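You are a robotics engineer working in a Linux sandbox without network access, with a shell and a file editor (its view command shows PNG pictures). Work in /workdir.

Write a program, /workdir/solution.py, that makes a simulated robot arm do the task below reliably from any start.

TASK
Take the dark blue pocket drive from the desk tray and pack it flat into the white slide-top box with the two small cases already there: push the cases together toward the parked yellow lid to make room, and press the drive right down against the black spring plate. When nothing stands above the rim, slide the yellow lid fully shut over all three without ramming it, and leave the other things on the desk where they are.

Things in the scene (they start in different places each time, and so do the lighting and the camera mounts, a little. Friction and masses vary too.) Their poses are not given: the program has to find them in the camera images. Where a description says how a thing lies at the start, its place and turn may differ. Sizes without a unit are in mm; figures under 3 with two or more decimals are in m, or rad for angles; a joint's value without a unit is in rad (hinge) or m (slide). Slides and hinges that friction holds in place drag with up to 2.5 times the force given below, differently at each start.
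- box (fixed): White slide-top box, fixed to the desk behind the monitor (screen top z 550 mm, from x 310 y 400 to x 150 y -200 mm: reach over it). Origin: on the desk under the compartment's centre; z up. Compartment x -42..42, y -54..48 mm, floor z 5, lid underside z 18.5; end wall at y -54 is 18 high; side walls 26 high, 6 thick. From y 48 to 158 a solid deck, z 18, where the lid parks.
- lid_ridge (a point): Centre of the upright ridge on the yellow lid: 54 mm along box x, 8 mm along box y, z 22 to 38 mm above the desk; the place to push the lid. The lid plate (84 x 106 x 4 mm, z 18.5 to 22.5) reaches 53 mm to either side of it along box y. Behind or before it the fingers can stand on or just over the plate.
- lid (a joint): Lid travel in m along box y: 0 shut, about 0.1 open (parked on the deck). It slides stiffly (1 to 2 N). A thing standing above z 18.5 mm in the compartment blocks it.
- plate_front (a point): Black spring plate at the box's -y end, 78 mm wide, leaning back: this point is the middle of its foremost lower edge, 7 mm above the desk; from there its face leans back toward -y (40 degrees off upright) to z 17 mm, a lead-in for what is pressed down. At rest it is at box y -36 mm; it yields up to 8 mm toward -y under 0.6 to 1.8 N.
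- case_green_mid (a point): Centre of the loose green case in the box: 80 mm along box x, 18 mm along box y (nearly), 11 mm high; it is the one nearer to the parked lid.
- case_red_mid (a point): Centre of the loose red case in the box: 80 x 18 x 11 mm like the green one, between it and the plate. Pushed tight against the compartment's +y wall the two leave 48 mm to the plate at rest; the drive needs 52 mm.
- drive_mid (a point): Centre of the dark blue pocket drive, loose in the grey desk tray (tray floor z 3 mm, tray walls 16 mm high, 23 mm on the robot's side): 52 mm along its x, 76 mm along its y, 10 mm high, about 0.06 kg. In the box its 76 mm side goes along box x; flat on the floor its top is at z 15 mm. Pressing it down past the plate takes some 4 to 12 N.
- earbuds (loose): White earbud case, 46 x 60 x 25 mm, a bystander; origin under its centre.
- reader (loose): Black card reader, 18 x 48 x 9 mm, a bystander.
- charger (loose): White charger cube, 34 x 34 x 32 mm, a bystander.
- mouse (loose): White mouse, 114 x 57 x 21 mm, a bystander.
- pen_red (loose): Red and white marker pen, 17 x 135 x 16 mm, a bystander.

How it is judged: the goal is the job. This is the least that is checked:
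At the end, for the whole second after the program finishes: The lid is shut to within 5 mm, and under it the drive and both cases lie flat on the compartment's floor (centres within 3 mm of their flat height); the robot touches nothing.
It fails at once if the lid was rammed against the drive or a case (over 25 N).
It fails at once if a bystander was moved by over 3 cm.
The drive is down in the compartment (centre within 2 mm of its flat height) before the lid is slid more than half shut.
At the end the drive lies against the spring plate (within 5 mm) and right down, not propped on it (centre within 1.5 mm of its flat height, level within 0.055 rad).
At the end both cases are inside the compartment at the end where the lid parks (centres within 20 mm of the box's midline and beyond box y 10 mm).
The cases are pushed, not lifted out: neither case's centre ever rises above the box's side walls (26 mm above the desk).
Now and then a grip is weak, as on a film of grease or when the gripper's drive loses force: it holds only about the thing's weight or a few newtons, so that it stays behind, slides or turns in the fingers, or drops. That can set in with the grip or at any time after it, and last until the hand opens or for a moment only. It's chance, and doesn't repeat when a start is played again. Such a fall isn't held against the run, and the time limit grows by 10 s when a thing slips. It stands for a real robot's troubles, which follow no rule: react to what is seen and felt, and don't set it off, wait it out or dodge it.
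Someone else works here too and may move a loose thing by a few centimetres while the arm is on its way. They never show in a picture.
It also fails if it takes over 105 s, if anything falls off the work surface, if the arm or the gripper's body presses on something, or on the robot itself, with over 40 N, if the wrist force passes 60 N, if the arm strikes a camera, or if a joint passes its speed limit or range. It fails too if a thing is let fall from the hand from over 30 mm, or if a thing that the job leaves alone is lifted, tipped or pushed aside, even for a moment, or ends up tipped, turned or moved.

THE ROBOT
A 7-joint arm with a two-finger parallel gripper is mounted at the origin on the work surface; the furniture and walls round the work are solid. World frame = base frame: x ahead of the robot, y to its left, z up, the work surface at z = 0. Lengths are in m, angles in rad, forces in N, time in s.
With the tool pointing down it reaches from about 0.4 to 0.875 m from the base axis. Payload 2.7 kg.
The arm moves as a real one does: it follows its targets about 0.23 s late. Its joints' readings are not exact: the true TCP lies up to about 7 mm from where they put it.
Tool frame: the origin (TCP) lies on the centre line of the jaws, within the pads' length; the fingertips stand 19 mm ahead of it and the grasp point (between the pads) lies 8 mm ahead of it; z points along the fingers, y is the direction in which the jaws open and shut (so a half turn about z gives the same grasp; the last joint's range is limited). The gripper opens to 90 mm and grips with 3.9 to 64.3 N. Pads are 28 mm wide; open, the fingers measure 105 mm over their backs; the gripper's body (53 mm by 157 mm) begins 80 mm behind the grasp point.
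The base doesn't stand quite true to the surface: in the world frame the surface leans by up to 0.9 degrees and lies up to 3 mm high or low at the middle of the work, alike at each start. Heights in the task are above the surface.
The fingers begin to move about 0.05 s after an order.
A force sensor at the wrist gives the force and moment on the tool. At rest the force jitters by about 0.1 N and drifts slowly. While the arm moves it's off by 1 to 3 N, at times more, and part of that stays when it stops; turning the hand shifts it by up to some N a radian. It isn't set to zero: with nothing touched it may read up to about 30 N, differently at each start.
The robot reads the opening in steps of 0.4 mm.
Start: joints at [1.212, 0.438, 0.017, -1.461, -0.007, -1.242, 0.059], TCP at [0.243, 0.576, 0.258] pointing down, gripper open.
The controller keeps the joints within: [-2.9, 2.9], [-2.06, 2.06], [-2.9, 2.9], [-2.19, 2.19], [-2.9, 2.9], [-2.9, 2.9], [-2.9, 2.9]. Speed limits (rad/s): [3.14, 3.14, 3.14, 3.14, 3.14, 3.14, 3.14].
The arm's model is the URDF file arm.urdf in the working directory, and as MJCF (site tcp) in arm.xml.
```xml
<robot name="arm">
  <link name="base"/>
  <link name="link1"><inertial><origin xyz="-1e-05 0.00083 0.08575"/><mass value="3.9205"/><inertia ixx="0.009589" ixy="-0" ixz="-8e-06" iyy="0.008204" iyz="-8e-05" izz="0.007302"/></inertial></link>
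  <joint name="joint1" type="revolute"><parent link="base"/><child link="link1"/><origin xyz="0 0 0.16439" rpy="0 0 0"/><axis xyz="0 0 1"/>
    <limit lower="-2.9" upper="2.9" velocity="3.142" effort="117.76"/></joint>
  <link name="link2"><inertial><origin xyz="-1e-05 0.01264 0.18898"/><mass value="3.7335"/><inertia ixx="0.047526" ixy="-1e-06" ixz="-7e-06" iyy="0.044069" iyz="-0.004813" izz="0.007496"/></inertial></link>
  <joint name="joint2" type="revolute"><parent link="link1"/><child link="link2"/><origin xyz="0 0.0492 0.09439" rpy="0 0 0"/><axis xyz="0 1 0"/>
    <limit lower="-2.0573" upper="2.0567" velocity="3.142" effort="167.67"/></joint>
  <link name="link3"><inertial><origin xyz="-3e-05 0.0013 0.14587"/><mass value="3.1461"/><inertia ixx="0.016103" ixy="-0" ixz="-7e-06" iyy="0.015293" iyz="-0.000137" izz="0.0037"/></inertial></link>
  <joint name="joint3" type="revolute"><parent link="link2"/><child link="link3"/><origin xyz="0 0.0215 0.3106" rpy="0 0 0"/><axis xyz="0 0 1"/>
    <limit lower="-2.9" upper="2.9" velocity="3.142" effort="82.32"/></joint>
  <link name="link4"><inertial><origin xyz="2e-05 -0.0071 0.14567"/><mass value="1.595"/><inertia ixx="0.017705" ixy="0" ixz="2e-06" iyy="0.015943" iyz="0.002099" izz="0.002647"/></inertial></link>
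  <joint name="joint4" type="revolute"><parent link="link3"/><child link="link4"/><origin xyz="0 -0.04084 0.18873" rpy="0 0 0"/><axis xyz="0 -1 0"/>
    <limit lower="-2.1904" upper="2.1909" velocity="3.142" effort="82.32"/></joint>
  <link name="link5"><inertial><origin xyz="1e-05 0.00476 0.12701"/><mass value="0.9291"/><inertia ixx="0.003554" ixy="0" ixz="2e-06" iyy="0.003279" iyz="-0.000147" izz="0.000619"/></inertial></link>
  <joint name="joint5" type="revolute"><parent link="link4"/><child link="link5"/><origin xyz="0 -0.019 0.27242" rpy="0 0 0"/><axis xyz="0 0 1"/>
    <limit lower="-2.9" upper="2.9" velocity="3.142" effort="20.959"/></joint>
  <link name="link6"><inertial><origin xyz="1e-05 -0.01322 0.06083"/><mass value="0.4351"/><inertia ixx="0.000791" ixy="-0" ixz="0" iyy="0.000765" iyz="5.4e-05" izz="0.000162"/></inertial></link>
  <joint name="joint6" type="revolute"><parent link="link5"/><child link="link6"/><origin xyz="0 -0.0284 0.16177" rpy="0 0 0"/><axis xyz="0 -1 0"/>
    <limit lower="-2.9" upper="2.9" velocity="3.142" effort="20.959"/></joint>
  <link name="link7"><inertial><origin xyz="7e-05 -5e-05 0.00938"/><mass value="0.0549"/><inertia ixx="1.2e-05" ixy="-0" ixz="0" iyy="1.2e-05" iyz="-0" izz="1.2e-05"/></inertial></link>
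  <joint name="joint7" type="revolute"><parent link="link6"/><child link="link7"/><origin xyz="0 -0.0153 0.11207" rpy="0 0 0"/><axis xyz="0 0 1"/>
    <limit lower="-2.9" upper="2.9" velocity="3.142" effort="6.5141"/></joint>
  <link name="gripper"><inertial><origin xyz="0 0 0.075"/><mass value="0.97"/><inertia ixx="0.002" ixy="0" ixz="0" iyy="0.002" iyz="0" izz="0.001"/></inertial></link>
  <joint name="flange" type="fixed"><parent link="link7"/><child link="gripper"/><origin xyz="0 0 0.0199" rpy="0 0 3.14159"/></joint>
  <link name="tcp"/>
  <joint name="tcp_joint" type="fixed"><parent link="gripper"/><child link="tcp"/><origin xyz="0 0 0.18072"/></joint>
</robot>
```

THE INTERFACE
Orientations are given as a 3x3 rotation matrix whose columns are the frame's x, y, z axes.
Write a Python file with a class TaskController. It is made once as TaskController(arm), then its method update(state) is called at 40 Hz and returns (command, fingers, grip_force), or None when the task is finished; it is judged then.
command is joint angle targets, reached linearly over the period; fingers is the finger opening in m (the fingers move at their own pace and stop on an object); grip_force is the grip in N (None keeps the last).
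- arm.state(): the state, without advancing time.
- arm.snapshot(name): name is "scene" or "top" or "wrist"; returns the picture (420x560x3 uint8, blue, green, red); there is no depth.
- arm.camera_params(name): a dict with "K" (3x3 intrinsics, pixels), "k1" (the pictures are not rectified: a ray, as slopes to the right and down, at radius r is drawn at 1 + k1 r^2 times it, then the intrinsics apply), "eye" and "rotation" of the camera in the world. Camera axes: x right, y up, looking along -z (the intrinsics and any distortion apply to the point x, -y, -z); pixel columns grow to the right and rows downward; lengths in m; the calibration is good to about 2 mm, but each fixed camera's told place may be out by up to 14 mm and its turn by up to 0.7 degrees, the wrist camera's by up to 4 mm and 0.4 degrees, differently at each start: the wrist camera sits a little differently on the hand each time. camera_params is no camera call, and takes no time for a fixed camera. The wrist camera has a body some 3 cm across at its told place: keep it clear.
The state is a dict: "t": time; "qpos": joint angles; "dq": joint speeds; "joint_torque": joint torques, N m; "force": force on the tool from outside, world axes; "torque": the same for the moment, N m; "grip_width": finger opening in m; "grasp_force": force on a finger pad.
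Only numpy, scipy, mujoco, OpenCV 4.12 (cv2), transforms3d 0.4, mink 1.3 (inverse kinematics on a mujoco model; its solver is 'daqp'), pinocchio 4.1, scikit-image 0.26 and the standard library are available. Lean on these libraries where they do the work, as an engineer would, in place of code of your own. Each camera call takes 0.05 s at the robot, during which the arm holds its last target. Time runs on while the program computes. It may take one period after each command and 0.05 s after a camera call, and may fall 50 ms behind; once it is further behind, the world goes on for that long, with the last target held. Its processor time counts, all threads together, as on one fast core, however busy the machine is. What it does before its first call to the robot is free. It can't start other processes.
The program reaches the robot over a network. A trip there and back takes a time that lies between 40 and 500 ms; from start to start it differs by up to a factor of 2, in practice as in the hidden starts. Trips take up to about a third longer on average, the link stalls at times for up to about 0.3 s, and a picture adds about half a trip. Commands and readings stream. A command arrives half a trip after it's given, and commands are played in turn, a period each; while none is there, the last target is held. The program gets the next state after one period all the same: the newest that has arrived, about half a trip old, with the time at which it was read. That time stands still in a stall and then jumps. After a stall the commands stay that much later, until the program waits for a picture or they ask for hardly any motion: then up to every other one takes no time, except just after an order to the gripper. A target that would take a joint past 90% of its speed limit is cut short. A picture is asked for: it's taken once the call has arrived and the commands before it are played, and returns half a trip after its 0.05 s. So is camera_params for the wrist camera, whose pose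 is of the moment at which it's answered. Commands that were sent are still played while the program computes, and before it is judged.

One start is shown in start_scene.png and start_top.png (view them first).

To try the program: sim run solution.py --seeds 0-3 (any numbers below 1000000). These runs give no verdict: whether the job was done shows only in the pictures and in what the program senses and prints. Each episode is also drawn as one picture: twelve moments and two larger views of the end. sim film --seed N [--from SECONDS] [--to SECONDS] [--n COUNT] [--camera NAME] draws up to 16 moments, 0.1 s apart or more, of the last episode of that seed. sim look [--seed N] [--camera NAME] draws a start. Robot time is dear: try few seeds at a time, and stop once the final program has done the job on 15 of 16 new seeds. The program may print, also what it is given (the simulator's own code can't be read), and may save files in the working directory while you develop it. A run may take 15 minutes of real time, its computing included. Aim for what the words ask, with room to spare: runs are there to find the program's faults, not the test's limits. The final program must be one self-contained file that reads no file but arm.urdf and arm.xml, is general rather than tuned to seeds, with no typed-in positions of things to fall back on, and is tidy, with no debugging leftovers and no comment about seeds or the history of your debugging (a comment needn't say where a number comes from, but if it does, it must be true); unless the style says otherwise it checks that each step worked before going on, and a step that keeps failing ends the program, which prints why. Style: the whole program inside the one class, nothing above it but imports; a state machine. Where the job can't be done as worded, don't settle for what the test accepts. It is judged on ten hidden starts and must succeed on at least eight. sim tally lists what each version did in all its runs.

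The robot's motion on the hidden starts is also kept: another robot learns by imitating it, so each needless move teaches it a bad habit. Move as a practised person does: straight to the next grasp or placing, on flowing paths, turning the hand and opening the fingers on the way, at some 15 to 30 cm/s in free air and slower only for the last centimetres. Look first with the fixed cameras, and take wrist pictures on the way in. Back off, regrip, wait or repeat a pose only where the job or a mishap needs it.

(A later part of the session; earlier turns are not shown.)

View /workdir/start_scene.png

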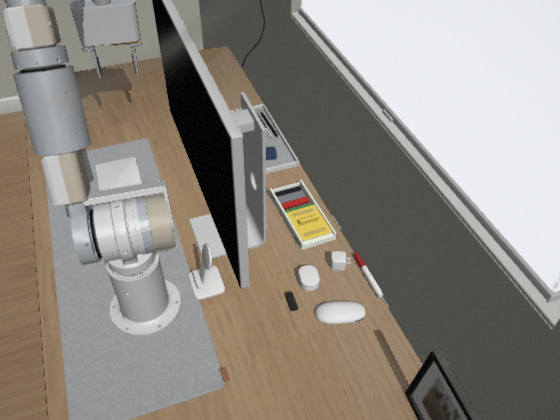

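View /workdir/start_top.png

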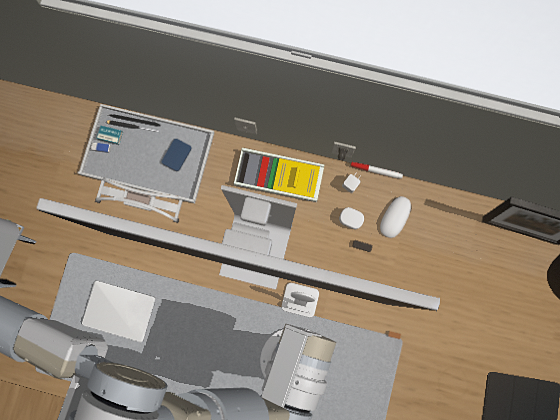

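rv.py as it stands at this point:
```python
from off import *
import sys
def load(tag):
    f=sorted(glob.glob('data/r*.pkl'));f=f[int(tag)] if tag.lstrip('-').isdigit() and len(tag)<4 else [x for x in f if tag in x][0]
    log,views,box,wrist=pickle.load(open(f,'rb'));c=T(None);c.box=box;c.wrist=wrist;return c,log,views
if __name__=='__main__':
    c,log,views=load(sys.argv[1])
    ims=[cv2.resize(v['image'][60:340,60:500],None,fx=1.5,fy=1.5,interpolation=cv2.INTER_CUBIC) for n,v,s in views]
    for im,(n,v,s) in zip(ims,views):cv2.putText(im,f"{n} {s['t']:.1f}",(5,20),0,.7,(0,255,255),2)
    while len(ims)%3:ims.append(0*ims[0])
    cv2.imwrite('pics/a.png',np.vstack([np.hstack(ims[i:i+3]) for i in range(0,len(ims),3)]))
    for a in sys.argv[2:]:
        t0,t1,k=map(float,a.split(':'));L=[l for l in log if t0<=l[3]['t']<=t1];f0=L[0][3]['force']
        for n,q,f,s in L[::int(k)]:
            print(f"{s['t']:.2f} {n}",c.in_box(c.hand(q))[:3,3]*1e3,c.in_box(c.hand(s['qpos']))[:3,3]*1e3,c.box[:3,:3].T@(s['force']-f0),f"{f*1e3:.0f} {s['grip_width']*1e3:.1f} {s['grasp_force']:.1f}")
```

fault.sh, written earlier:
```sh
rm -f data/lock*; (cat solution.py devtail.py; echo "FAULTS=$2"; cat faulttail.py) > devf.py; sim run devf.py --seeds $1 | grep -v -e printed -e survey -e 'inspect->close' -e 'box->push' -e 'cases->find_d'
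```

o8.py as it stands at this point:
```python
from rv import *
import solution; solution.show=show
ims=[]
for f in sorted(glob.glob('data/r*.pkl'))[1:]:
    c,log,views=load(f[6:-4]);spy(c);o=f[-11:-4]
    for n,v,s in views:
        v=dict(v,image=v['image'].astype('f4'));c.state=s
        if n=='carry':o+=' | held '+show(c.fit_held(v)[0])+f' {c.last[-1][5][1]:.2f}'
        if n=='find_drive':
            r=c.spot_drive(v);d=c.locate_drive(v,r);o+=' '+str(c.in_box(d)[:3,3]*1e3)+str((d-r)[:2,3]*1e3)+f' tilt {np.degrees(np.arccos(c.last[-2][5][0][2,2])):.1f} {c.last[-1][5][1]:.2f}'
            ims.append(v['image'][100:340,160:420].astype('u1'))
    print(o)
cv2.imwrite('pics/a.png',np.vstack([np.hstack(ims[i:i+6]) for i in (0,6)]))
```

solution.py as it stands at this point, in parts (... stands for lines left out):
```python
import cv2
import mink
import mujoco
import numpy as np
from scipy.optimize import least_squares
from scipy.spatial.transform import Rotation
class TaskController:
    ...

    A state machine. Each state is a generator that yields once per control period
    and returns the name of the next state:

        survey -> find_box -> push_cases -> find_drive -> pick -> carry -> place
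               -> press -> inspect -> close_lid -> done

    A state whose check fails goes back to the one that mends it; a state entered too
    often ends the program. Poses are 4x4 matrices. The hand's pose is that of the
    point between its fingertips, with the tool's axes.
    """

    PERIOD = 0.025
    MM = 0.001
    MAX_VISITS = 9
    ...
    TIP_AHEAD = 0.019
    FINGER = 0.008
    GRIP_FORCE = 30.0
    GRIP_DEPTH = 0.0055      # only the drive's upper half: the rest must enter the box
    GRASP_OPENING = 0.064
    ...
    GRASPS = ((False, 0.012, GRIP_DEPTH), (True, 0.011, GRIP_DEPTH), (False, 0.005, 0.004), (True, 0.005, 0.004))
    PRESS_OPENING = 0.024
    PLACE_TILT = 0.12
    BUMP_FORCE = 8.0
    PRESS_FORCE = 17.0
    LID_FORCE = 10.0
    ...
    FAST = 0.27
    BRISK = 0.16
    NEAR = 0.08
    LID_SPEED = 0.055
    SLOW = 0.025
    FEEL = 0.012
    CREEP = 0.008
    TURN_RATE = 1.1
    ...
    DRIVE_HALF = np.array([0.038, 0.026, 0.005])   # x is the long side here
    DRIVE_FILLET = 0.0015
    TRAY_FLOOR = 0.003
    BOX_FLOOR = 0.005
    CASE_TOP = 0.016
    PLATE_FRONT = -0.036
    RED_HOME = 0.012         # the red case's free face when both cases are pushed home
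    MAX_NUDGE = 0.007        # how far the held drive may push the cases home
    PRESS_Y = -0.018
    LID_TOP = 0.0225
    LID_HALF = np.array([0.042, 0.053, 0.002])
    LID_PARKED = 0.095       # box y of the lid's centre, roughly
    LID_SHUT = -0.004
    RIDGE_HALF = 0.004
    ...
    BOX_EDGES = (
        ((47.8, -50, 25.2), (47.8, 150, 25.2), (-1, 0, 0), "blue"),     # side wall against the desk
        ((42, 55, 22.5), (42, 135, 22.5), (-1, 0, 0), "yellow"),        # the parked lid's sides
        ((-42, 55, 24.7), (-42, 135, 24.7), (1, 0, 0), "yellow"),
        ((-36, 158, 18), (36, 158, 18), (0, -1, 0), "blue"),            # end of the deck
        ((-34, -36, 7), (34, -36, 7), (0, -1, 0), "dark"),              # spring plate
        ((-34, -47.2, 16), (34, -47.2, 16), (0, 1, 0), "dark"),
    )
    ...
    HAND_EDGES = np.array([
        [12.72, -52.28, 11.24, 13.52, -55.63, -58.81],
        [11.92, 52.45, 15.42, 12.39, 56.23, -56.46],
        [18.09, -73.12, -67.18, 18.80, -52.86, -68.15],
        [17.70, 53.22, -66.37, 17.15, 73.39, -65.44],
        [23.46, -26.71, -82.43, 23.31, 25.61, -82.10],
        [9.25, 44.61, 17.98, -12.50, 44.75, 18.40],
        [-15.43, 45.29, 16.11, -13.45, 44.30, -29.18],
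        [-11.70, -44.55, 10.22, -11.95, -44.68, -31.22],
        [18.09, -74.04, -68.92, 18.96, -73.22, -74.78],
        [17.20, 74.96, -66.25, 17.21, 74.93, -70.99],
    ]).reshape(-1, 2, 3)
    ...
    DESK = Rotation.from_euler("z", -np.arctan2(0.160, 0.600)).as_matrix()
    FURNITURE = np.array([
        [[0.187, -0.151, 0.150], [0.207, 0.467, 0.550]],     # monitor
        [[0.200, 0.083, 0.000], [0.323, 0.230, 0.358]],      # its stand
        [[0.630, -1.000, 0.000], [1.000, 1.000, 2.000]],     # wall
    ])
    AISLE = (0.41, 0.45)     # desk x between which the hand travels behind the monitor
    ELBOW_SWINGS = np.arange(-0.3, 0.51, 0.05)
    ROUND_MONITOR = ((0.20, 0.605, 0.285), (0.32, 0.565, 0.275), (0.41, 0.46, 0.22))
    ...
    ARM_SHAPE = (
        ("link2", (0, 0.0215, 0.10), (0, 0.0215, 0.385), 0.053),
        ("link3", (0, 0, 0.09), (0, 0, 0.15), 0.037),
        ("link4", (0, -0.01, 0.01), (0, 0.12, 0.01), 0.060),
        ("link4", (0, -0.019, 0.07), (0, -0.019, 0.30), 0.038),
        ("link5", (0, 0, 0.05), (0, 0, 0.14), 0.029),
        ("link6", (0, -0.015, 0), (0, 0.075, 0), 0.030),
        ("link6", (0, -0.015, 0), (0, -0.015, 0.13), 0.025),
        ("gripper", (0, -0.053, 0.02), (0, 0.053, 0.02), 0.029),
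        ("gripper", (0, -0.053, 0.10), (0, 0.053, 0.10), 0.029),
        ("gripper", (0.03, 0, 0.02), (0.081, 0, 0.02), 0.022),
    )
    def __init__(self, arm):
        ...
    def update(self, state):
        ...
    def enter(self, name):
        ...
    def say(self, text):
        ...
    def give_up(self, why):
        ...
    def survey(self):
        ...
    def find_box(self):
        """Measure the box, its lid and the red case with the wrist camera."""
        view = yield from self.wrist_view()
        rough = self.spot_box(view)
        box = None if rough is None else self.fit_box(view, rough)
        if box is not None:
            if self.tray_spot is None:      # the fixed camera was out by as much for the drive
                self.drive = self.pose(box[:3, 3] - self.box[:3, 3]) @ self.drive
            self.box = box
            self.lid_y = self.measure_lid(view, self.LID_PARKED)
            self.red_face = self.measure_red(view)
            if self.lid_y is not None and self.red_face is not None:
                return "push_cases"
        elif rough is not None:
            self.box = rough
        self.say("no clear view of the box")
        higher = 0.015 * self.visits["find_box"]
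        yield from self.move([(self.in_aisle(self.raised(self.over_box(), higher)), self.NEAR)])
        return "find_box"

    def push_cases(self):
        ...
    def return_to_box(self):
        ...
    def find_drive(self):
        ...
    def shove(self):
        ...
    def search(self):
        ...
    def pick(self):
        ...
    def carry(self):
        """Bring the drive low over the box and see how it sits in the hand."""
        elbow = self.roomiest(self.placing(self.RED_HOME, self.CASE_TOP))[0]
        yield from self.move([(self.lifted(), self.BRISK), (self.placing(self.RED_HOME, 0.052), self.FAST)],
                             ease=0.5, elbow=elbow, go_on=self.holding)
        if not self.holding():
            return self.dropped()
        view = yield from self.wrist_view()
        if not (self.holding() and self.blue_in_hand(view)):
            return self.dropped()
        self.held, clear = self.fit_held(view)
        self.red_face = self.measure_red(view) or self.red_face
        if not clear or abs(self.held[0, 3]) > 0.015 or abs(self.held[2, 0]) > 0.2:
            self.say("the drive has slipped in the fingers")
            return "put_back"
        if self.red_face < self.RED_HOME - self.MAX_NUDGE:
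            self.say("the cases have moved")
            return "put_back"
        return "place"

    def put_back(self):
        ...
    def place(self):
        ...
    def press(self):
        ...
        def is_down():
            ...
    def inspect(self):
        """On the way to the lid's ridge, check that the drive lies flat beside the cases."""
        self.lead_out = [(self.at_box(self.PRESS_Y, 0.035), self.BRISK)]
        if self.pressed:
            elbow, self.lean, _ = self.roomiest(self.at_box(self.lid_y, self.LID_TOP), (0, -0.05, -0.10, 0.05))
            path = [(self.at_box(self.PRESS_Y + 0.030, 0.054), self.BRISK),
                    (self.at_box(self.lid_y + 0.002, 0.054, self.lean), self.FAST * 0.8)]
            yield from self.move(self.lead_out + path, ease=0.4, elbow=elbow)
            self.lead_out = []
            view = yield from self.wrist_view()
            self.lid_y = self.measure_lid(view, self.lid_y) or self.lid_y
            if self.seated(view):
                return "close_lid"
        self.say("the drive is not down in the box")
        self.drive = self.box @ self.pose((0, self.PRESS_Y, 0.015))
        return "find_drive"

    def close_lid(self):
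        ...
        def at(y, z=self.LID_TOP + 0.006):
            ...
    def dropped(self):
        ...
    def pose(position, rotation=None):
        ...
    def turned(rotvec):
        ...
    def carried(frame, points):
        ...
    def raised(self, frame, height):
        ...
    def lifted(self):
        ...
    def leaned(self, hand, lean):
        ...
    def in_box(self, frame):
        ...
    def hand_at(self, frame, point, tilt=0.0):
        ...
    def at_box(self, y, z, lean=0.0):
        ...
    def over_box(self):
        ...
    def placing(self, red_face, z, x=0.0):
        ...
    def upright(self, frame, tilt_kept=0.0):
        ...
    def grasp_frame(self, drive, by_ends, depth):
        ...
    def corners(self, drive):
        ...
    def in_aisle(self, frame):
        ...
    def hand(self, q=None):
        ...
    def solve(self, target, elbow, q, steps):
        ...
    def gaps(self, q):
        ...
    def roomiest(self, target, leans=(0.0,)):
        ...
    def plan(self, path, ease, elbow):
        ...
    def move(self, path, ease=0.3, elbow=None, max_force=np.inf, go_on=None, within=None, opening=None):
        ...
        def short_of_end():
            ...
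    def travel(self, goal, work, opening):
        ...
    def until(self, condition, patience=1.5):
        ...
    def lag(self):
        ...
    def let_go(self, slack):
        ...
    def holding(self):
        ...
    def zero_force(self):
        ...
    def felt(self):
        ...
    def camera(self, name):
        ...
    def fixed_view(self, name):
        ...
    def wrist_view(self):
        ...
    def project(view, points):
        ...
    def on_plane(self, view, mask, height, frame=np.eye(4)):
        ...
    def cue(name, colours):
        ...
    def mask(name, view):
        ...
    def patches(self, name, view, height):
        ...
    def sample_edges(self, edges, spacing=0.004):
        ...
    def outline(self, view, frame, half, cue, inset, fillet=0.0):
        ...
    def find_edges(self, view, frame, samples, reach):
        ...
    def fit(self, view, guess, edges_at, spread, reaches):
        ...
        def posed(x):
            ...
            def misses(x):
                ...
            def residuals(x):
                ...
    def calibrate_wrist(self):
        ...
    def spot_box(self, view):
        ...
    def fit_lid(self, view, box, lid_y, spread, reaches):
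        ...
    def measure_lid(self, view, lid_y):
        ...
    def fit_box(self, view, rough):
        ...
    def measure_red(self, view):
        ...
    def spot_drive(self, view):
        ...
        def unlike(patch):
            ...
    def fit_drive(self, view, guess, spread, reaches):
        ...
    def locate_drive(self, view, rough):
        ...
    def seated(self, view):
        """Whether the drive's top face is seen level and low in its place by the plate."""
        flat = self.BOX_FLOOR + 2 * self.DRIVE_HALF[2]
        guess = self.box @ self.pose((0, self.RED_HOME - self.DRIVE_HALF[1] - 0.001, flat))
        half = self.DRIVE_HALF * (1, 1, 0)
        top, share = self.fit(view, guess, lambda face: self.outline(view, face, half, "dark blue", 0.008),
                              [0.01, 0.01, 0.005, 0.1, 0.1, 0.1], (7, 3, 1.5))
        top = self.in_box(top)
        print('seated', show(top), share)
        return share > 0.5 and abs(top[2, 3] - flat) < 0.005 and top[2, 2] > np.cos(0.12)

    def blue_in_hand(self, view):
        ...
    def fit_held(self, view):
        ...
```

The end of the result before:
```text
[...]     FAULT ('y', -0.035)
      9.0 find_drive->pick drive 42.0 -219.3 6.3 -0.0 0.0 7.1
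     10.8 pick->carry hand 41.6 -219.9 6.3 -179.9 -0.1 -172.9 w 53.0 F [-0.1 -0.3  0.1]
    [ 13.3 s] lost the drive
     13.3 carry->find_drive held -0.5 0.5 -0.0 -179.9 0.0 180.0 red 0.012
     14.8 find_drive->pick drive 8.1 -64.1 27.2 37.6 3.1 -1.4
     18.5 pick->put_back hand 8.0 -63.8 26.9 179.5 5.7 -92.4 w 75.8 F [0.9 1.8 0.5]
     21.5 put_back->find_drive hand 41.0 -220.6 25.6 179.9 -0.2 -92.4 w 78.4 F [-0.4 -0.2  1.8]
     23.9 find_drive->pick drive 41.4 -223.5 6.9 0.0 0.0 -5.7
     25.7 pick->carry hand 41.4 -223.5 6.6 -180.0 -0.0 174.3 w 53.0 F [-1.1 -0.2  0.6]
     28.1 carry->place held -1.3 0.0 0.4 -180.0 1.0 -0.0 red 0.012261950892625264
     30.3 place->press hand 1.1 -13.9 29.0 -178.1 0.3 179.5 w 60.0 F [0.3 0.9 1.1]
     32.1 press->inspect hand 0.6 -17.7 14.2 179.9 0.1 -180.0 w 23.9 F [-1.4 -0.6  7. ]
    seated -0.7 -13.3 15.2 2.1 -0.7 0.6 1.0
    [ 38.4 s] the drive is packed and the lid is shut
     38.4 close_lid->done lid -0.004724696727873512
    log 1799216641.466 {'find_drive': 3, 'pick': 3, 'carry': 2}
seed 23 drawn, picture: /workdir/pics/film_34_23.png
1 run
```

```bash
cd /workdir; python - <<'E'
s=open('solution.py').read()
def R(a,b):
    global s
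    assert s.count(a)==1,a
    s=s.replace(a,b)
R("        print('seated', show(top), share)\n","")
R('''            if self.seated(view):
                return "close_lid"
''','''            red_face = self.measure_red(view)
            if red_face is not None and abs(red_face - self.RED_HOME) > 0.004:
                return self.give_up("the red case is not lying flat beside the drive")
            # A repeated press follows a look from straight above, which has seen the drive in place.
            if self.seated(view) or self.visits["press"] > 1:
                return "close_lid"
''')
R('''    A state whose check fails goes back to the one that mends it; a state entered too
    often ends the program. Poses''','''    After a mishap it goes back to an earlier state, or by way of search, shove, put_back
    or return_to_box; a state entered too often ends the program. Poses''')
open('solution.py','w').write(s)
E
cat > o9.py <<'E'
from rv import *
o=[]
for f in sorted(glob.glob('data/r*.pkl'))[1:]:
    c,log,views=load(f[6:-4])
    for n,v,s in views:
        if n=='inspect':o.append(c.measure_red(dict(v,image=v['image'].astype('f4')))*1e3)
print(np.array(o))
E
python o9.py
cat >> faulttail.py <<'E'
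    def dropped(s):
        r=super().dropped()
        if s.fault[1]==1: s.drive=s.box@s.pose((0,.10,.02))
        return r
    def place(s):
        if s.fault[0]=='onred' and s.visits['place']==1:
            yield from s.move([(s.placing(.012+s.fault[1],.027),.05)],within=.002)
            yield from s.let_go(.008)
            yield from s.move([(s.at_box(s.PRESS_Y,.04),.08)],within=.004)
            return 'press'
        return (yield from super().place())
E
sh fault.sh 25-26 "[('lift',1),('onred',.008)]"; cat solution.py
```

```text
[13.01 13.17 12.89 12.78 13.4  13.22 13.33 13.21 13.18 13.32 13.13 13.22 13.31 13.68 13.36 13.34 13.3  13.55 13.46 12.9  13.04 13.52 12.87 13.29]
seed 25: ran (46.53 s)
  peaks (forces smoothed over 0.04 s; joint_speed as a share of its limit): {'wrist_N': 43.35, 'joint_speed': 0.22}
    FAULT ('onred', 0.008)
      9.2 find_drive->pick drive 42.1 -207.2 6.8 0.0 -0.0 -154.3
     11.1 pick->carry hand 42.0 -207.4 6.4 -180.0 -0.0 -154.3 w 53.0 F [ 0.1 -0.1 -0.1]
     13.4 carry->place held 0.7 0.1 -3.4 180.0 2.9 0.0 red 0.012826474898131393
     15.7 place->press hand 1.4 -14.8 37.7 -179.6 0.2 179.7 w 60.0 F [ 0.5  0.3 -0.1]
     17.1 press->inspect hand -0.5 -18.3 21.9 180.0 -0.0 -180.0 w 23.9 F [-3.8  1.5 17.6]
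    [ 17.1 s] the drive is not down in the box
     17.1 inspect->find_drive drive -0.0 -18.0 15.0 -0.0 0.0 -0.0 red 0.012826474898131393
     18.4 find_drive->shove drive 0.4 -10.2 14.6 11.5 -0.7 0.1
     21.4 shove->find_drive hand -0.1 19.0 18.7 -180.0 -0.1 -180.0 w 0.4 F [-0.3 -1.1  0. ]
     22.9 find_drive->search drive 0.4 -10.2 14.6 11.5 -0.7 0.1
    [ 22.9 s] searching for the drive
     24.6 search->search hand -0.1 -119.5 170.1 -180.0 -0.0 180.0 w 89.4 F [ 0.3  0.1 -0.1]
    [ 24.6 s] searching for the drive
     26.3 search->find_drive hand -0.2 -259.6 170.3 -180.0 -0.0 180.0 w 89.4 F [0.1 0.1 0.3]
     28.6 find_drive->search drive 2.5 -10.5 5.9 -0.1 -0.1 -0.3
    [ 28.6 s] searching for the drive
     30.2 search->search hand 0.3 40.0 169.4 180.0 0.1 180.0 w 89.4 F [ 0.2 -0.   0.1]
    [ 30.2 s] searching for the drive
     32.0 search->search hand -0.1 -119.6 170.1 180.0 -0.0 180.0 w 89.4 F [ 0.1 -0.3  0. ]
    [ 32.0 s] searching for the drive
     33.7 search->find_drive hand -0.2 -259.5 170.2 -180.0 -0.0 180.0 w 89.4 F [ 0.1 -0.1  0.4]
     36.0 find_drive->search drive 2.5 -10.5 5.9 -0.1 -0.1 -0.3
    [ 36.0 s] searching for the drive
     37.7 search->search hand 0.3 40.0 169.4 180.0 0.1 180.0 w 89.4 F [0.2 0.1 0.1]
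    [ 37.7 s] searching for the drive
     39.6 search->search hand -0.2 -119.5 170.2 -180.0 -0.0 180.0 w 89.4 F [0.4 0.1 0.3]
    [ 39.6 s] searching for the drive
     41.3 search->find_drive hand -0.2 -259.5 170.3 -180.0 -0.0 180.0 w 89.4 F [ 0.3 -0.3  0.2]
     43.6 find_drive->search drive 2.5 -10.4 5.9 -0.1 -0.1 -0.3
    [ 43.6 s] searching for the drive
     45.1 search->search hand 0.3 40.0 169.4 180.0 0.1 180.0 w 89.4 F [ 0.3 -0.1 -0.3]
    [ 45.1 s] giving up: step 'search' keeps failing
    log 1799216709.259 {'find_drive': 6, 'search': 10}
seed 26: ran (37.6 s, 0.05 s of it while the program computed)
  peaks (forces smoothed over 0.04 s; joint_speed as a share of its limit): {'wrist_N': 7.67, 'joint_speed': 0.37}
    FAULT ('lift', 1)
     10.2 find_drive->pick drive 43.3 -359.1 4.8 0.0 0.1 -16.9
     12.0 pick->carry hand 43.2 -359.1 4.4 -180.0 -0.1 163.1 w 51.5 F [-0.1  0.1  0.4]
    [ 13.3 s] lost the drive
     13.3 carry->find_drive held -0.1 0.0 -0.3 -180.0 0.0 180.0 red 0.012
     15.8 find_drive->search drive 0.0 100.0 20.0 0.0 0.0 0.0
    [ 15.8 s] searching for the drive
     17.9 search->find_drive hand 2.4 -119.6 169.9 180.0 0.0 179.9 w 89.4 F [ 0.   0.3 -0.3]
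     20.1 find_drive->pick drive 44.2 -357.8 4.5 0.0 0.1 -16.2
     21.9 pick->carry hand 44.1 -357.8 4.2 -180.0 -0.1 163.8 w 53.0 F [-0.4 -0.6  0.3]
     25.0 carry->place held -0.2 -0.4 -0.8 180.0 0.3 -0.0 red 0.012611139200878198
     27.7 place->press hand 3.4 -14.2 29.0 -179.8 0.5 179.6 w 60.0 F [-0.4  0.   0.6]
     29.6 press->inspect hand 0.7 -18.3 13.7 180.0 0.1 -179.9 w 23.9 F [-0.4  0.5  6.2]
    [ 36.2 s] the drive is packed and the lid is shut
     36.2 close_lid->done lid -0.004040560692227163
    log 1799216709.171 {'find_drive': 3, 'pick': 2, 'carry': 2}
seed 25 drawn, picture: /workdir/pics/film_37_25.png
seed 26 drawn, picture: /workdir/pics/film_37_26.png
2 run
import cv2
import mink
import mujoco
import numpy as np
from scipy.optimize import least_squares
from scipy.spatial.transform import Rotation


class TaskController:
    """Packs the pocket drive into the slide-top box and shuts the lid.

    A state machine. Each state is a generator that yields once per control period
    and returns the name of the next state:

        survey -> find_box -> push_cases -> find_drive -> pick -> carry -> place
               -> press -> inspect -> close_lid -> done

    After a mishap it goes back to an earlier state, or by way of search, shove, put_back
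    or return_to_box; a state entered too often ends the program. Poses are 4x4 matrices. The hand's pose is that of the
    point between its fingertips, with the tool's axes.
    """

    PERIOD = 0.025
    MM = 0.001
    MAX_VISITS = 9

    # Hand (m, N).
    TIP_AHEAD = 0.019
    FINGER = 0.008
    GRIP_FORCE = 30.0
    GRIP_DEPTH = 0.0055      # only the drive's upper half: the rest must enter the box
    GRASP_OPENING = 0.064
    # Grasps in the order of trying: by the short ends or not, spare opening, depth.
    GRASPS = ((False, 0.012, GRIP_DEPTH), (True, 0.011, GRIP_DEPTH), (False, 0.005, 0.004), (True, 0.005, 0.004))
    PRESS_OPENING = 0.024
    PLACE_TILT = 0.12
    BUMP_FORCE = 8.0
    PRESS_FORCE = 17.0
    LID_FORCE = 10.0

    # Speeds (m/s).
    FAST = 0.27
    BRISK = 0.16
    NEAR = 0.08
    LID_SPEED = 0.055
    SLOW = 0.025
    FEEL = 0.012
    CREEP = 0.008
    TURN_RATE = 1.1

    # Things, in their own frames (m).
    DRIVE_HALF = np.array([0.038, 0.026, 0.005])   # x is the long side here
    DRIVE_FILLET = 0.0015
    TRAY_FLOOR = 0.003
    BOX_FLOOR = 0.005
    CASE_TOP = 0.016
    PLATE_FRONT = -0.036
    RED_HOME = 0.012         # the red case's free face when both cases are pushed home
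    MAX_NUDGE = 0.007        # how far the held drive may push the cases home
    PRESS_Y = -0.018
    LID_TOP = 0.0225
    LID_HALF = np.array([0.042, 0.053, 0.002])
    LID_PARKED = 0.095       # box y of the lid's centre, roughly
    LID_SHUT = -0.004
    RIDGE_HALF = 0.004

    # Colour boundaries of the box as seen from its -x side (mm): two ends, the direction
    # in which the cue rises, the cue.
    BOX_EDGES = (
        ((47.8, -50, 25.2), (47.8, 150, 25.2), (-1, 0, 0), "blue"),     # side wall against the desk
        ((42, 55, 22.5), (42, 135, 22.5), (-1, 0, 0), "yellow"),        # the parked lid's sides
        ((-42, 55, 24.7), (-42, 135, 24.7), (1, 0, 0), "yellow"),
        ((-36, 158, 18), (36, 158, 18), (0, -1, 0), "blue"),            # end of the deck
        ((-34, -36, 7), (34, -36, 7), (0, -1, 0), "dark"),              # spring plate
        ((-34, -47.2, 16), (34, -47.2, 16), (0, 1, 0), "dark"),
    )

    # Outline of the fully open hand as the wrist camera sees it (tool frame, mm).
    HAND_EDGES = np.array([
        [12.72, -52.28, 11.24, 13.52, -55.63, -58.81],
        [11.92, 52.45, 15.42, 12.39, 56.23, -56.46],
        [18.09, -73.12, -67.18, 18.80, -52.86, -68.15],
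        [17.70, 53.22, -66.37, 17.15, 73.39, -65.44],
        [23.46, -26.71, -82.43, 23.31, 25.61, -82.10],
        [9.25, 44.61, 17.98, -12.50, 44.75, 18.40],
        [-15.43, 45.29, 16.11, -13.45, 44.30, -29.18],
        [-11.70, -44.55, 10.22, -11.95, -44.68, -31.22],
        [18.09, -74.04, -68.92, 18.96, -73.22, -74.78],
        [17.20, 74.96, -66.25, 17.21, 74.93, -70.99],
    ]).reshape(-1, 2, 3)

    # Furniture as boxes in the desk frame (m): x towards the wall, y along the monitor.
    DESK = Rotation.from_euler("z", -np.arctan2(0.160, 0.600)).as_matrix()
    FURNITURE = np.array([
        [[0.187, -0.151, 0.150], [0.207, 0.467, 0.550]],     # monitor
        [[0.200, 0.083, 0.000], [0.323, 0.230, 0.358]],      # its stand
        [[0.630, -1.000, 0.000], [1.000, 1.000, 2.000]],     # wall
    ])
    AISLE = (0.41, 0.45)     # desk x between which the hand travels behind the monitor
    ELBOW_SWINGS = np.arange(-0.3, 0.51, 0.05)
    ROUND_MONITOR = ((0.20, 0.605, 0.285), (0.32, 0.565, 0.275), (0.41, 0.46, 0.22))

    # The arm as rows of spheres: body, first centre, last centre, radius (m).
    ARM_SHAPE = (
        ("link2", (0, 0.0215, 0.10), (0, 0.0215, 0.385), 0.053),
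        ("link3", (0, 0, 0.09), (0, 0, 0.15), 0.037),
        ("link4", (0, -0.01, 0.01), (0, 0.12, 0.01), 0.060),
        ("link4", (0, -0.019, 0.07), (0, -0.019, 0.30), 0.038),
        ("link5", (0, 0, 0.05), (0, 0, 0.14), 0.029),
        ("link6", (0, -0.015, 0), (0, 0.075, 0), 0.030),
        ("link6", (0, -0.015, 0), (0, -0.015, 0.13), 0.025),
        ("gripper", (0, -0.053, 0.02), (0, 0.053, 0.02), 0.029),
        ("gripper", (0, -0.053, 0.10), (0, 0.053, 0.10), 0.029),
        ("gripper", (0.03, 0, 0.02), (0.081, 0, 0.02), 0.022),
    )

    def __init__(self, arm):
        self.model = mujoco.MjModel.from_xml_path("arm.xml")
        self.data = mujoco.MjData(self.model)
        self.config = mink.Configuration(self.model)
        self.hand_task = mink.FrameTask("tcp", "site", position_cost=1.0, orientation_cost=0.3)
        self.elbow_task = mink.PostureTask(self.model, cost=[0, 0, 0.02, 0, 0, 0, 0])
        self.limits = [mink.ConfigurationLimit(self.model, min_distance_from_limits=0.01)]
        per_row = 12
        self.sphere_body = np.repeat([self.model.body(r[0]).id for r in self.ARM_SHAPE], per_row)
        self.sphere_at = np.vstack([np.linspace(r[1], r[2], per_row) for r in self.ARM_SHAPE])
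        self.sphere_radius = np.repeat([r[3] for r in self.ARM_SHAPE], per_row)

        self.arm = arm
        self.state = None
        self.q = None
        self.fingers = 0.09
        self.force_zero = np.zeros(3)
        self.wrist = None        # the wrist camera's calibration, posed in the hand's frame
        self.box = None
        self.lid_y = self.LID_PARKED
        self.red_face = None
        self.drive = None
        self.held = None         # the drive's pose in the hand's frame
        self.span = 0.0          # the drive's size between the jaws
        self.tried = None        # where the drive lay at the last grasp
        self.misses = 0          # grasps that have failed there
        self.last_held = None
        self.tray_spot = None
        self.pressed = False
        self.lean = 0.0
        self.lead_out = []
        self.visits = {}
        self.routine = self.survey()

    def update(self, state):
        self.state = state
        if self.q is None:
            self.q = np.array(state["qpos"], float)
        while self.routine is not None:
            try:
                next(self.routine)
                return self.q.copy(), self.fingers, self.GRIP_FORCE
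            except StopIteration as finished:
                self.enter(finished.value)
        return None

    def enter(self, name):
        self.visits[name] = self.visits.get(name, 0) + 1
        if self.visits[name] > self.MAX_VISITS:
            name = self.give_up(f"step '{name}' keeps failing")
        self.routine = None if name == "done" else getattr(self, name)()

    def say(self, text):
        print(f"[{self.state['t']:5.1f} s] {text}")

    def give_up(self, why):
        self.say(f"giving up: {why}")
        return "done"

    # ------------------------------------------------------------------ states

    def survey(self):
        """Find the box and the drive from above, calibrate the wrist camera, set off."""
        for name in ("top", "scene"):
            view = self.fixed_view(name)
            if self.box is None:
                self.box = self.spot_box(view)
            if self.drive is None:
                self.drive = self.spot_drive(view)
            if self.box is not None and self.drive is not None:
                break
        else:
            return self.give_up("the box or the drive is not in sight")
        if not self.calibrate_wrist():
            return self.give_up("the wrist camera does not see the hand")

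        start, goal = self.hand(self.q), self.in_aisle(self.over_box())
        turn = Rotation.from_matrix(goal[:3, :3] @ start[:3, :3].T).as_rotvec()
        path = [(self.pose(self.DESK @ point, self.turned(turn * share) @ start[:3, :3]), self.FAST)
                for point, share in zip(self.ROUND_MONITOR, (0.3, 0.6, 0.9))]
        self.fingers = 0.0
        elbow = self.roomiest(self.in_aisle(self.at_box(0, self.BOX_FLOOR)))[0]
        yield from self.move(path + [(goal, self.FAST)], ease=0.8, elbow=elbow)
        return "find_box"

    def find_box(self):
        """Measure the box, its lid and the red case with the wrist camera."""
        view = yield from self.wrist_view()
        rough = self.spot_box(view)
        box = None if rough is None else self.fit_box(view, rough)
        if box is not None:
            if self.tray_spot is None:      # the fixed camera was out by as much for the drive
                self.drive = self.pose(box[:3, 3] - self.box[:3, 3]) @ self.drive
            self.box = box
            self.lid_y = self.measure_lid(view, self.LID_PARKED)
            self.red_face = self.measure_red(view)
            if self.lid_y is not None and self.red_face is not None:
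                return "push_cases"
        elif rough is not None:
            self.box = rough
        self.say("no clear view of the box")
        higher = 0.015 * self.visits["find_box"]
        yield from self.move([(self.in_aisle(self.raised(self.over_box(), higher)), self.NEAR)])
        return "find_box"

    def push_cases(self):
        """Dip the shut fingers between the plate and the red case and push both cases home."""
        self.fingers = 0.0
        spare = self.red_face - self.PLATE_FRONT - 2 * self.FINGER
        dip = self.red_face - self.FINGER - np.clip(spare / 2, 0.002, 0.007)
        home = self.RED_HOME - self.FINGER
        low = self.BOX_FLOOR + 0.005
        elbow = self.roomiest(self.at_box(0, low))[0]
        self.zero_force()
        yield from self.move(
            [(self.at_box(dip, 0.038), self.BRISK), (self.at_box(dip, low), self.NEAR),
             (self.at_box(max(dip, home - 0.003), low), self.SLOW * 1.5),
             (self.at_box(home + 0.0006, low), self.CREEP)],
            elbow=elbow, max_force=self.BUMP_FORCE, within=0.001)
        _, y, z = self.in_box(self.hand())[:3, 3]

        # The fingers leave the red case sideways: lifted along it they would drag it back.
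        self.lead_out = [(self.at_box(y - 0.011, z + 0.001), self.NEAR * 0.7),
                         (self.at_box(y - 0.028, 0.040), self.BRISK)]
        if y < home - 0.0025 or z > low + 0.003:
            self.say("the cases did not go home")
            return "return_to_box"
        self.red_face = self.RED_HOME
        self.lead_out.append((self.at_box(y - 0.070, 0.065), self.FAST))
        return "find_drive"

    def return_to_box(self):
        yield from self.travel(self.over_box(), self.at_box(0, self.BOX_FLOOR), 0.0)
        return "find_box"

    def find_drive(self):
        """Go over the drive's last known place and measure it with the wrist camera."""
        upright = self.upright(self.drive)
        yield from self.travel(self.hand_at(upright, (0, 0, 0.060)), self.hand_at(upright, (0, 0, 0)),
< truncated lines 314-710 >
... self.hand(self.q)[:3, 3])

    def let_go(self, slack):
        self.fingers = self.span + slack
        yield from self.until(lambda: self.state["grip_width"] > self.span + 0.001)

    def holding(self):
        """Whether the jaws stand at the drive's width; notes where the hand last was so."""
        held = abs(self.state["grip_width"] - self.span) < 0.003
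        if held:
            self.last_held = self.hand()
        return held

    def zero_force(self):
        self.force_zero = np.array(self.state["force"], float)

    def felt(self):
        return self.state["force"] - self.force_zero

    # ------------------------------------------------------------------ cameras

    def camera(self, name):
        told = self.arm.camera_params(name)
        return {"K": np.asarray(told["K"]), "k1": told["k1"],
                "pose": self.pose(told["eye"], told["rotation"])}

    def fixed_view(self, name):
        return dict(self.camera(name), image=self.arm.snapshot(name).astype(np.float32))

    def wrist_view(self):
        """A wrist picture, taken as the hand comes to rest."""
        yield from self.until(lambda: self.lag() < 0.003)
        image = self.arm.snapshot("wrist").astype(np.float32)
        self.state = self.arm.state()
        return dict(self.wrist, image=image, pose=self.hand() @ self.wrist["pose"])

    @staticmethod
    def project(view, points):
        local = (points - view["pose"][:3, 3]) @ view["pose"][:3, :3]
        slope = local[..., :2] * (1, -1) / -local[..., 2:]
        slope *= 1 + view["k1"] * (slope ** 2).sum(axis=-1, keepdims=True)
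        return slope * np.diag(view["K"])[:2] + view["K"][:2, 2]

    def on_plane(self, view, mask, height, frame=np.eye(4)):
        """The pixels of a mask as x, y on the plane z = height of a frame."""
        pixels = np.argwhere(mask)[:, None, ::-1].astype(float)
        slope = cv2.undistortPoints(pixels, view["K"], np.array([view["k1"], 0, 0, 0]))[:, 0]
        camera = np.linalg.inv(frame) @ view["pose"]
        rays = np.column_stack([slope * (1, -1), -np.ones(len(slope))]) @ camera[:3, :3].T
        return camera[:2, 3] + rays[:, :2] * ((height - camera[2, 3]) / rays[:, 2:])

    @staticmethod
    def cue(name, colours):
        """How strongly pixels show a colour, largely regardless of shadow."""
        blue, green, red = np.moveaxis(colours, -1, 0)
        total = blue + green + red + 20
        if name == "yellow":
            return (np.minimum(red, green) - blue) / total
        if name == "blue":
            return (blue - red) / total
        if name == "dark blue":
            return (blue - red) / total - 0.05 * np.log(total)
        return -0.3 * np.log(total)

    @staticmethod
    def mask(name, view):
        blue, green, red = np.moveaxis(view["image"], -1, 0)
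        total = blue + green + red + 20
        if name == "yellow":
            return (2 * green - red - blue > 0.11 * total) & (red > 0.8 * green)
        if name == "green":
            return (green > 1.3 * red + 8) & (green > 1.25 * blue + 8)
        if name == "red":
            return (red > 1.9 * green + 10) & (red > 1.9 * blue + 10)
        least = 0.10 if name == "blue" else 0.045       # glare leaves the drive only faintly blue
        return (blue - red > least * total) & (blue - green > 0.25 * (blue - red)) & (green > red - 2)

    def patches(self, name, view, height):
        """Patches of a colour laid on a level plane: (pose with x along the length, length, width)."""
        mask = cv2.morphologyEx(self.mask(name, view).astype(np.uint8), cv2.MORPH_OPEN, np.ones((2, 2)),
                                anchor=(0, 0))
        count, labels, stats, _ = cv2.connectedComponentsWithStats(mask)
        found = []
        for label in np.argsort(-stats[1:, cv2.CC_STAT_AREA])[:5] + 1:
            if stats[label, cv2.CC_STAT_AREA] >= 25:
                points = self.on_plane(view, labels == label, height).astype(np.float32)
                centre, size, degrees = cv2.minAreaRect(points)
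                yaw = np.radians(degrees + (90 if size[1] > size[0] else 0))
                found.append((self.pose((*centre, height), self.turned((0, 0, yaw))), max(size), min(size)))
        return found

    # ------------------------------------------------------------------ edge fitting

    def sample_edges(self, edges, spacing=0.004):
        """Points along edges (m), each with its edge's direction, rising direction and cue."""
        rows = []
        for first, last, rising, cue in edges:
            along = np.subtract(last, first)
            count = max(int(np.linalg.norm(along) / spacing), 8)
            rows += [(point, along / np.linalg.norm(along), rising, cue)
                     for point in np.linspace(first, last, count)]
        return [np.array(column) for column in zip(*rows)]

    def outline(self, view, frame, half, cue, inset, fillet=0.0):
        """The four edges that bound a flat block in a picture, left out near its corners."""
        eye = self.carried(np.linalg.inv(frame), view["pose"][:3, 3])
        edges = []
        for axis in (0, 1):
            for sign in (-1, 1):
                out, along = sign * np.eye(3)[axis], np.eye(3)[1 - axis] * (half - inset)
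                slant = np.arctan2(half[axis] - eye @ out, eye[2])
                middle = (out * (half[axis] - fillet * (1 - np.cos(slant)))
                          + (0, 0, np.sign(slant) * (half[2] - fillet) + fillet * np.sin(slant)))
                edges.append((middle - along, middle + along, -out, cue))
        return edges

    def find_edges(self, view, frame, samples, reach):
        """Search across each sampled edge: the edge's pixel, its normal, and its strength."""
        points, along, rising, cues = samples
        pixels = self.project(view, self.carried(frame, points))
        tangent = self.project(view, self.carried(frame, points + self.MM * along)) - pixels
        normal = tangent[:, ::-1] * (1, -1) / np.linalg.norm(tangent, axis=1, keepdims=True)
        uphill = self.project(view, self.carried(frame, points + self.MM * rising)) - pixels
        normal[(uphill * normal).sum(axis=1) < 0] *= -1

        offsets = np.arange(-reach - 1.5, reach + 1.6, 0.5)
        grid = (pixels[:, None] + offsets[:, None] * normal[:, None]).astype(np.float32)
        profile = cv2.remap(view["image"], grid, None, cv2.INTER_LINEAR, borderMode=cv2.BORDER_REPLICATE)
        steps = np.linalg.norm(np.diff(profile, axis=1), axis=2) + 1e-3
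        rise = np.linalg.norm(profile[:, 5:-1] - profile[:, 1:-5], axis=2) / 200
        for name in set(cues) - {"any"}:
            level = self.cue(name, profile[cues == name])
            rise[cues == name] = level[:, 5:-1] - level[:, 1:-5]
        around = rise.argmax(axis=1)[:, None] + np.arange(6)
        weight = np.take_along_axis(steps, around, axis=1) ** 2
        shift = (weight * (offsets[around] + 0.25)).sum(axis=1) / weight.sum(axis=1)
        inside = ((pixels > 2) & (pixels < np.array(view["image"].shape[1::-1]) - 3)).all(axis=1)
        return pixels + shift[:, None] * normal, normal, inside * rise.max(axis=1)

    def fit(self, view, guess, edges_at, spread, reaches):
        """Refine a pose on a picture's edges.

        `spread` is how far the guess may be out along and about its own axes (m, rad),
        `reaches` the search range of each pass (pixels). Returns the pose and the share of
        the edge points that agree with it.
        """
        def posed(x):
            return guess @ self.pose(x[:3] * spread[:3], self.turned(x[3:] * spread[3:]))

        spread, x = np.asarray(spread), np.zeros(6)
        for reach in reaches:
            samples = self.sample_edges(edges_at(posed(x)))
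            pixels, normal, strength = self.find_edges(view, posed(x), samples, reach)
            seen = strength > 0.06
            soft = 0.2 * reach

            def misses(x):
                drawn = self.project(view, self.carried(posed(x), samples[0][seen]))
                return ((drawn - pixels[seen]) * normal[seen]).sum(axis=1)

            def residuals(x):
                miss = misses(x)
                return np.r_[miss / (1 + (miss / soft) ** 2) ** 0.4, 0.7 * x]

            x = least_squares(residuals, x, method="lm", max_nfev=80, ftol=1e-4).x
        return posed(x), (np.abs(misses(x)) < 0.8).sum() / len(seen)

    # ------------------------------------------------------------------ measurements

    def calibrate_wrist(self):
        """Find how the wrist camera sits on the hand from the open hand's outline."""
        view = self.fixed_view("wrist")
        hand = self.hand()
        view["pose"] = np.linalg.inv(hand) @ view["pose"]
        lines = self.HAND_EDGES * self.MM - (0, 0, self.TIP_AHEAD) - view["pose"][:3, 3]
        edges = [(first, last, (0, 0, 0), "any") for first, last in lines]

        smooth = cv2.GaussianBlur(np.log(view["image"] + 20), (0, 0), 1.2)
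        contrast = np.sqrt((cv2.Sobel(smooth, -1, 1, 0) ** 2 + cv2.Sobel(smooth, -1, 0, 1) ** 2).sum(axis=2))
        shifts = np.mgrid[-6:7, -6:7, -6:7].reshape(3, -1).T * 0.8 * self.MM + view["pose"][:3, 3]
        grid = self.project(view, shifts[:, None] + self.sample_edges(edges)[0]).astype(np.float32)
        score = cv2.remap(np.minimum(contrast, 1.5), grid, None, cv2.INTER_LINEAR).sum(axis=1)

        seen, share = self.fit(view, self.pose(shifts[score.argmax()]), lambda _: edges,
                               [0.02] * 3 + [0.015] * 3, (3, 2, 1.5))
        mount = self.pose(view["pose"][:3, 3]) @ np.linalg.inv(seen) @ view["pose"]
        self.wrist = {"K": view["K"], "k1": view["k1"], "pose": mount}
        return share > 0.6

    def spot_box(self, view):
        """The box's rough pose, from its yellow lid and the green case beside it."""
        lids = [p for p in self.patches("yellow", view, self.LID_TOP) if p[1] > 0.08 and p[2] > 0.04]
        greens = self.patches("green", view, self.CASE_TOP)
        if not lids or not greens:
            return None
        lid = lids[0][0]
        away = min((lid[:3, 3] - green[0][:3, 3] for green in greens), key=np.linalg.norm)
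        along = max((sign * lid[:3, axis] for sign in (1, -1) for axis in (0, 1)), key=away.__matmul__)
        rotation = np.column_stack([np.cross(along, (0, 0, 1)), along, (0, 0, 1)])
        return self.pose(lid[:3, 3], rotation) @ self.pose((0, -self.LID_PARKED, -self.LID_TOP))

    def fit_lid(self, view, box, lid_y, spread, reaches):
        guess = box @ self.pose((0, lid_y, self.LID_TOP - self.LID_HALF[2]))
        return self.fit(view, guess, lambda lid: self.outline(view, lid, self.LID_HALF, "yellow", 0.005),
                        spread, reaches)

    def measure_lid(self, view, lid_y):
        """Box y of the lid's centre, sought near `lid_y`, or None."""
        lid, share = self.fit_lid(view, self.box, lid_y, [0.002, 0.03, 0.001, 1e-3, 1e-3, 1e-3], (14, 4, 2))
        return self.in_box(lid)[1, 3] if share > 0.4 else None

    def fit_box(self, view, rough):
        """The box's exact pose, or None. The lid gives all of it but the place along its slide."""
        lid, _ = self.fit_lid(view, rough, self.LID_PARKED, [0.02, 0.02, 0.02, 1e-3, 1e-3, 0.1], (8, 3))
        guess = lid @ self.pose((0, -self.LID_PARKED, self.LID_HALF[2] - self.LID_TOP))
        side = np.array([-np.sign(self.carried(np.linalg.inv(guess), view["pose"][:3, 3])[0]), 1, 1])
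        edges = [(side * first * self.MM, side * last * self.MM, side * rising, cue)
                 for first, last, rising, cue in self.BOX_EDGES]
        across = self.sample_edges([edge for edge in edges if edge[2][1]])
        guess = max((guess @ self.pose((0, shift, 0)) for shift in np.arange(-0.02, 0.02, 0.002)),
                    key=lambda box: np.clip(self.find_edges(view, box, across, 1.5)[2], 0, 0.2).sum())
        box, share = self.fit(view, guess, lambda _: edges, [0.01, 0.02, 0.01, 0.006, 0.006, 0.05], (3.5, 2, 1.5))
        return box if share > 0.5 else None

    def measure_red(self, view):
        """Box y of the red case's face towards the plate, or None if the case is hidden."""
        mask = self.mask("red", view)
        if mask.sum() < 50:
            return None
        x, y = self.on_plane(view, mask, self.CASE_TOP, self.box).T
        y = y[(np.abs(x) < 0.041) & (y > -0.054) & (y < 0.040)]
        return np.percentile(y, 2) if len(y) > 50 else None

    def spot_drive(self, view):
        """The drive's rough pose, from the dark blue patch most like it in size."""
        def unlike(patch):
            return np.abs(np.log(np.maximum(patch[1:], self.MM) / (2 * self.DRIVE_HALF[:2]))).max()

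        top = self.TRAY_FLOOR + 2 * self.DRIVE_HALF[2]
        patches = self.patches("blue", view, top) + self.patches("faint blue", view, top)
        best = min(patches, key=unlike, default=None)
        if best is None or unlike(best) > 0.45:
            return None
        return self.raised(best[0], -self.DRIVE_HALF[2])

    def fit_drive(self, view, guess, spread, reaches):
        return self.fit(view, guess, lambda drive: self.outline(view, drive, self.DRIVE_HALF, "dark blue", 0.008, self.DRIVE_FILLET),
                        spread, reaches)

    def locate_drive(self, view, rough):
        """The loose drive's exact pose, or None."""
        drive, share = self.fit_drive(view, rough, [0.02, 0.02, 0.03, 0.3, 0.3, 0.2], (9, 4, 1.5))
        if drive[:3, 2] @ self.box[:3, 2] > np.cos(0.07):
            drive, share = self.fit_drive(view, self.upright(drive), [0.02, 0.02, 0.02, 0.005, 0.005, 0.1], (1.5,))
        return drive if share > 0.5 else None

    def seated(self, view):
        """Whether the drive's top face is seen level and low in its place by the plate."""
        flat = self.BOX_FLOOR + 2 * self.DRIVE_HALF[2]
        guess = self.box @ self.pose((0, self.RED_HOME - self.DRIVE_HALF[1] - 0.001, flat))
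        half = self.DRIVE_HALF * (1, 1, 0)
        top, share = self.fit(view, guess, lambda face: self.outline(view, face, half, "dark blue", 0.008),
                              [0.01, 0.01, 0.005, 0.1, 0.1, 0.1], (7, 3, 1.5))
        top = self.in_box(top)
        return share > 0.5 and abs(top[2, 3] - flat) < 0.005 and top[2, 2] > np.cos(0.12)

    def blue_in_hand(self, view):
        column, row = self.project(view, self.hand()[:3, 3]).astype(int)
        return self.mask("faint blue", view)[row - 25:row + 25, column - 35:column + 35].mean() > 0.3

    def fit_held(self, view):
        """The gripped drive's pose in the hand's frame, and whether the picture bears it out."""
        hand = self.hand()
        usual = self.pose((0, 0, self.DRIVE_HALF[2] - self.GRIP_DEPTH), np.diag([1.0, -1, -1]))
        drive, share = self.fit_drive(view, hand @ usual, [0.02, 0.002, 0.01, 0.005, 0.2, 0.005], (14, 5, 1.5))
        return (np.linalg.inv(hand) @ drive, True) if share > 0.45 else (usual, False)
```

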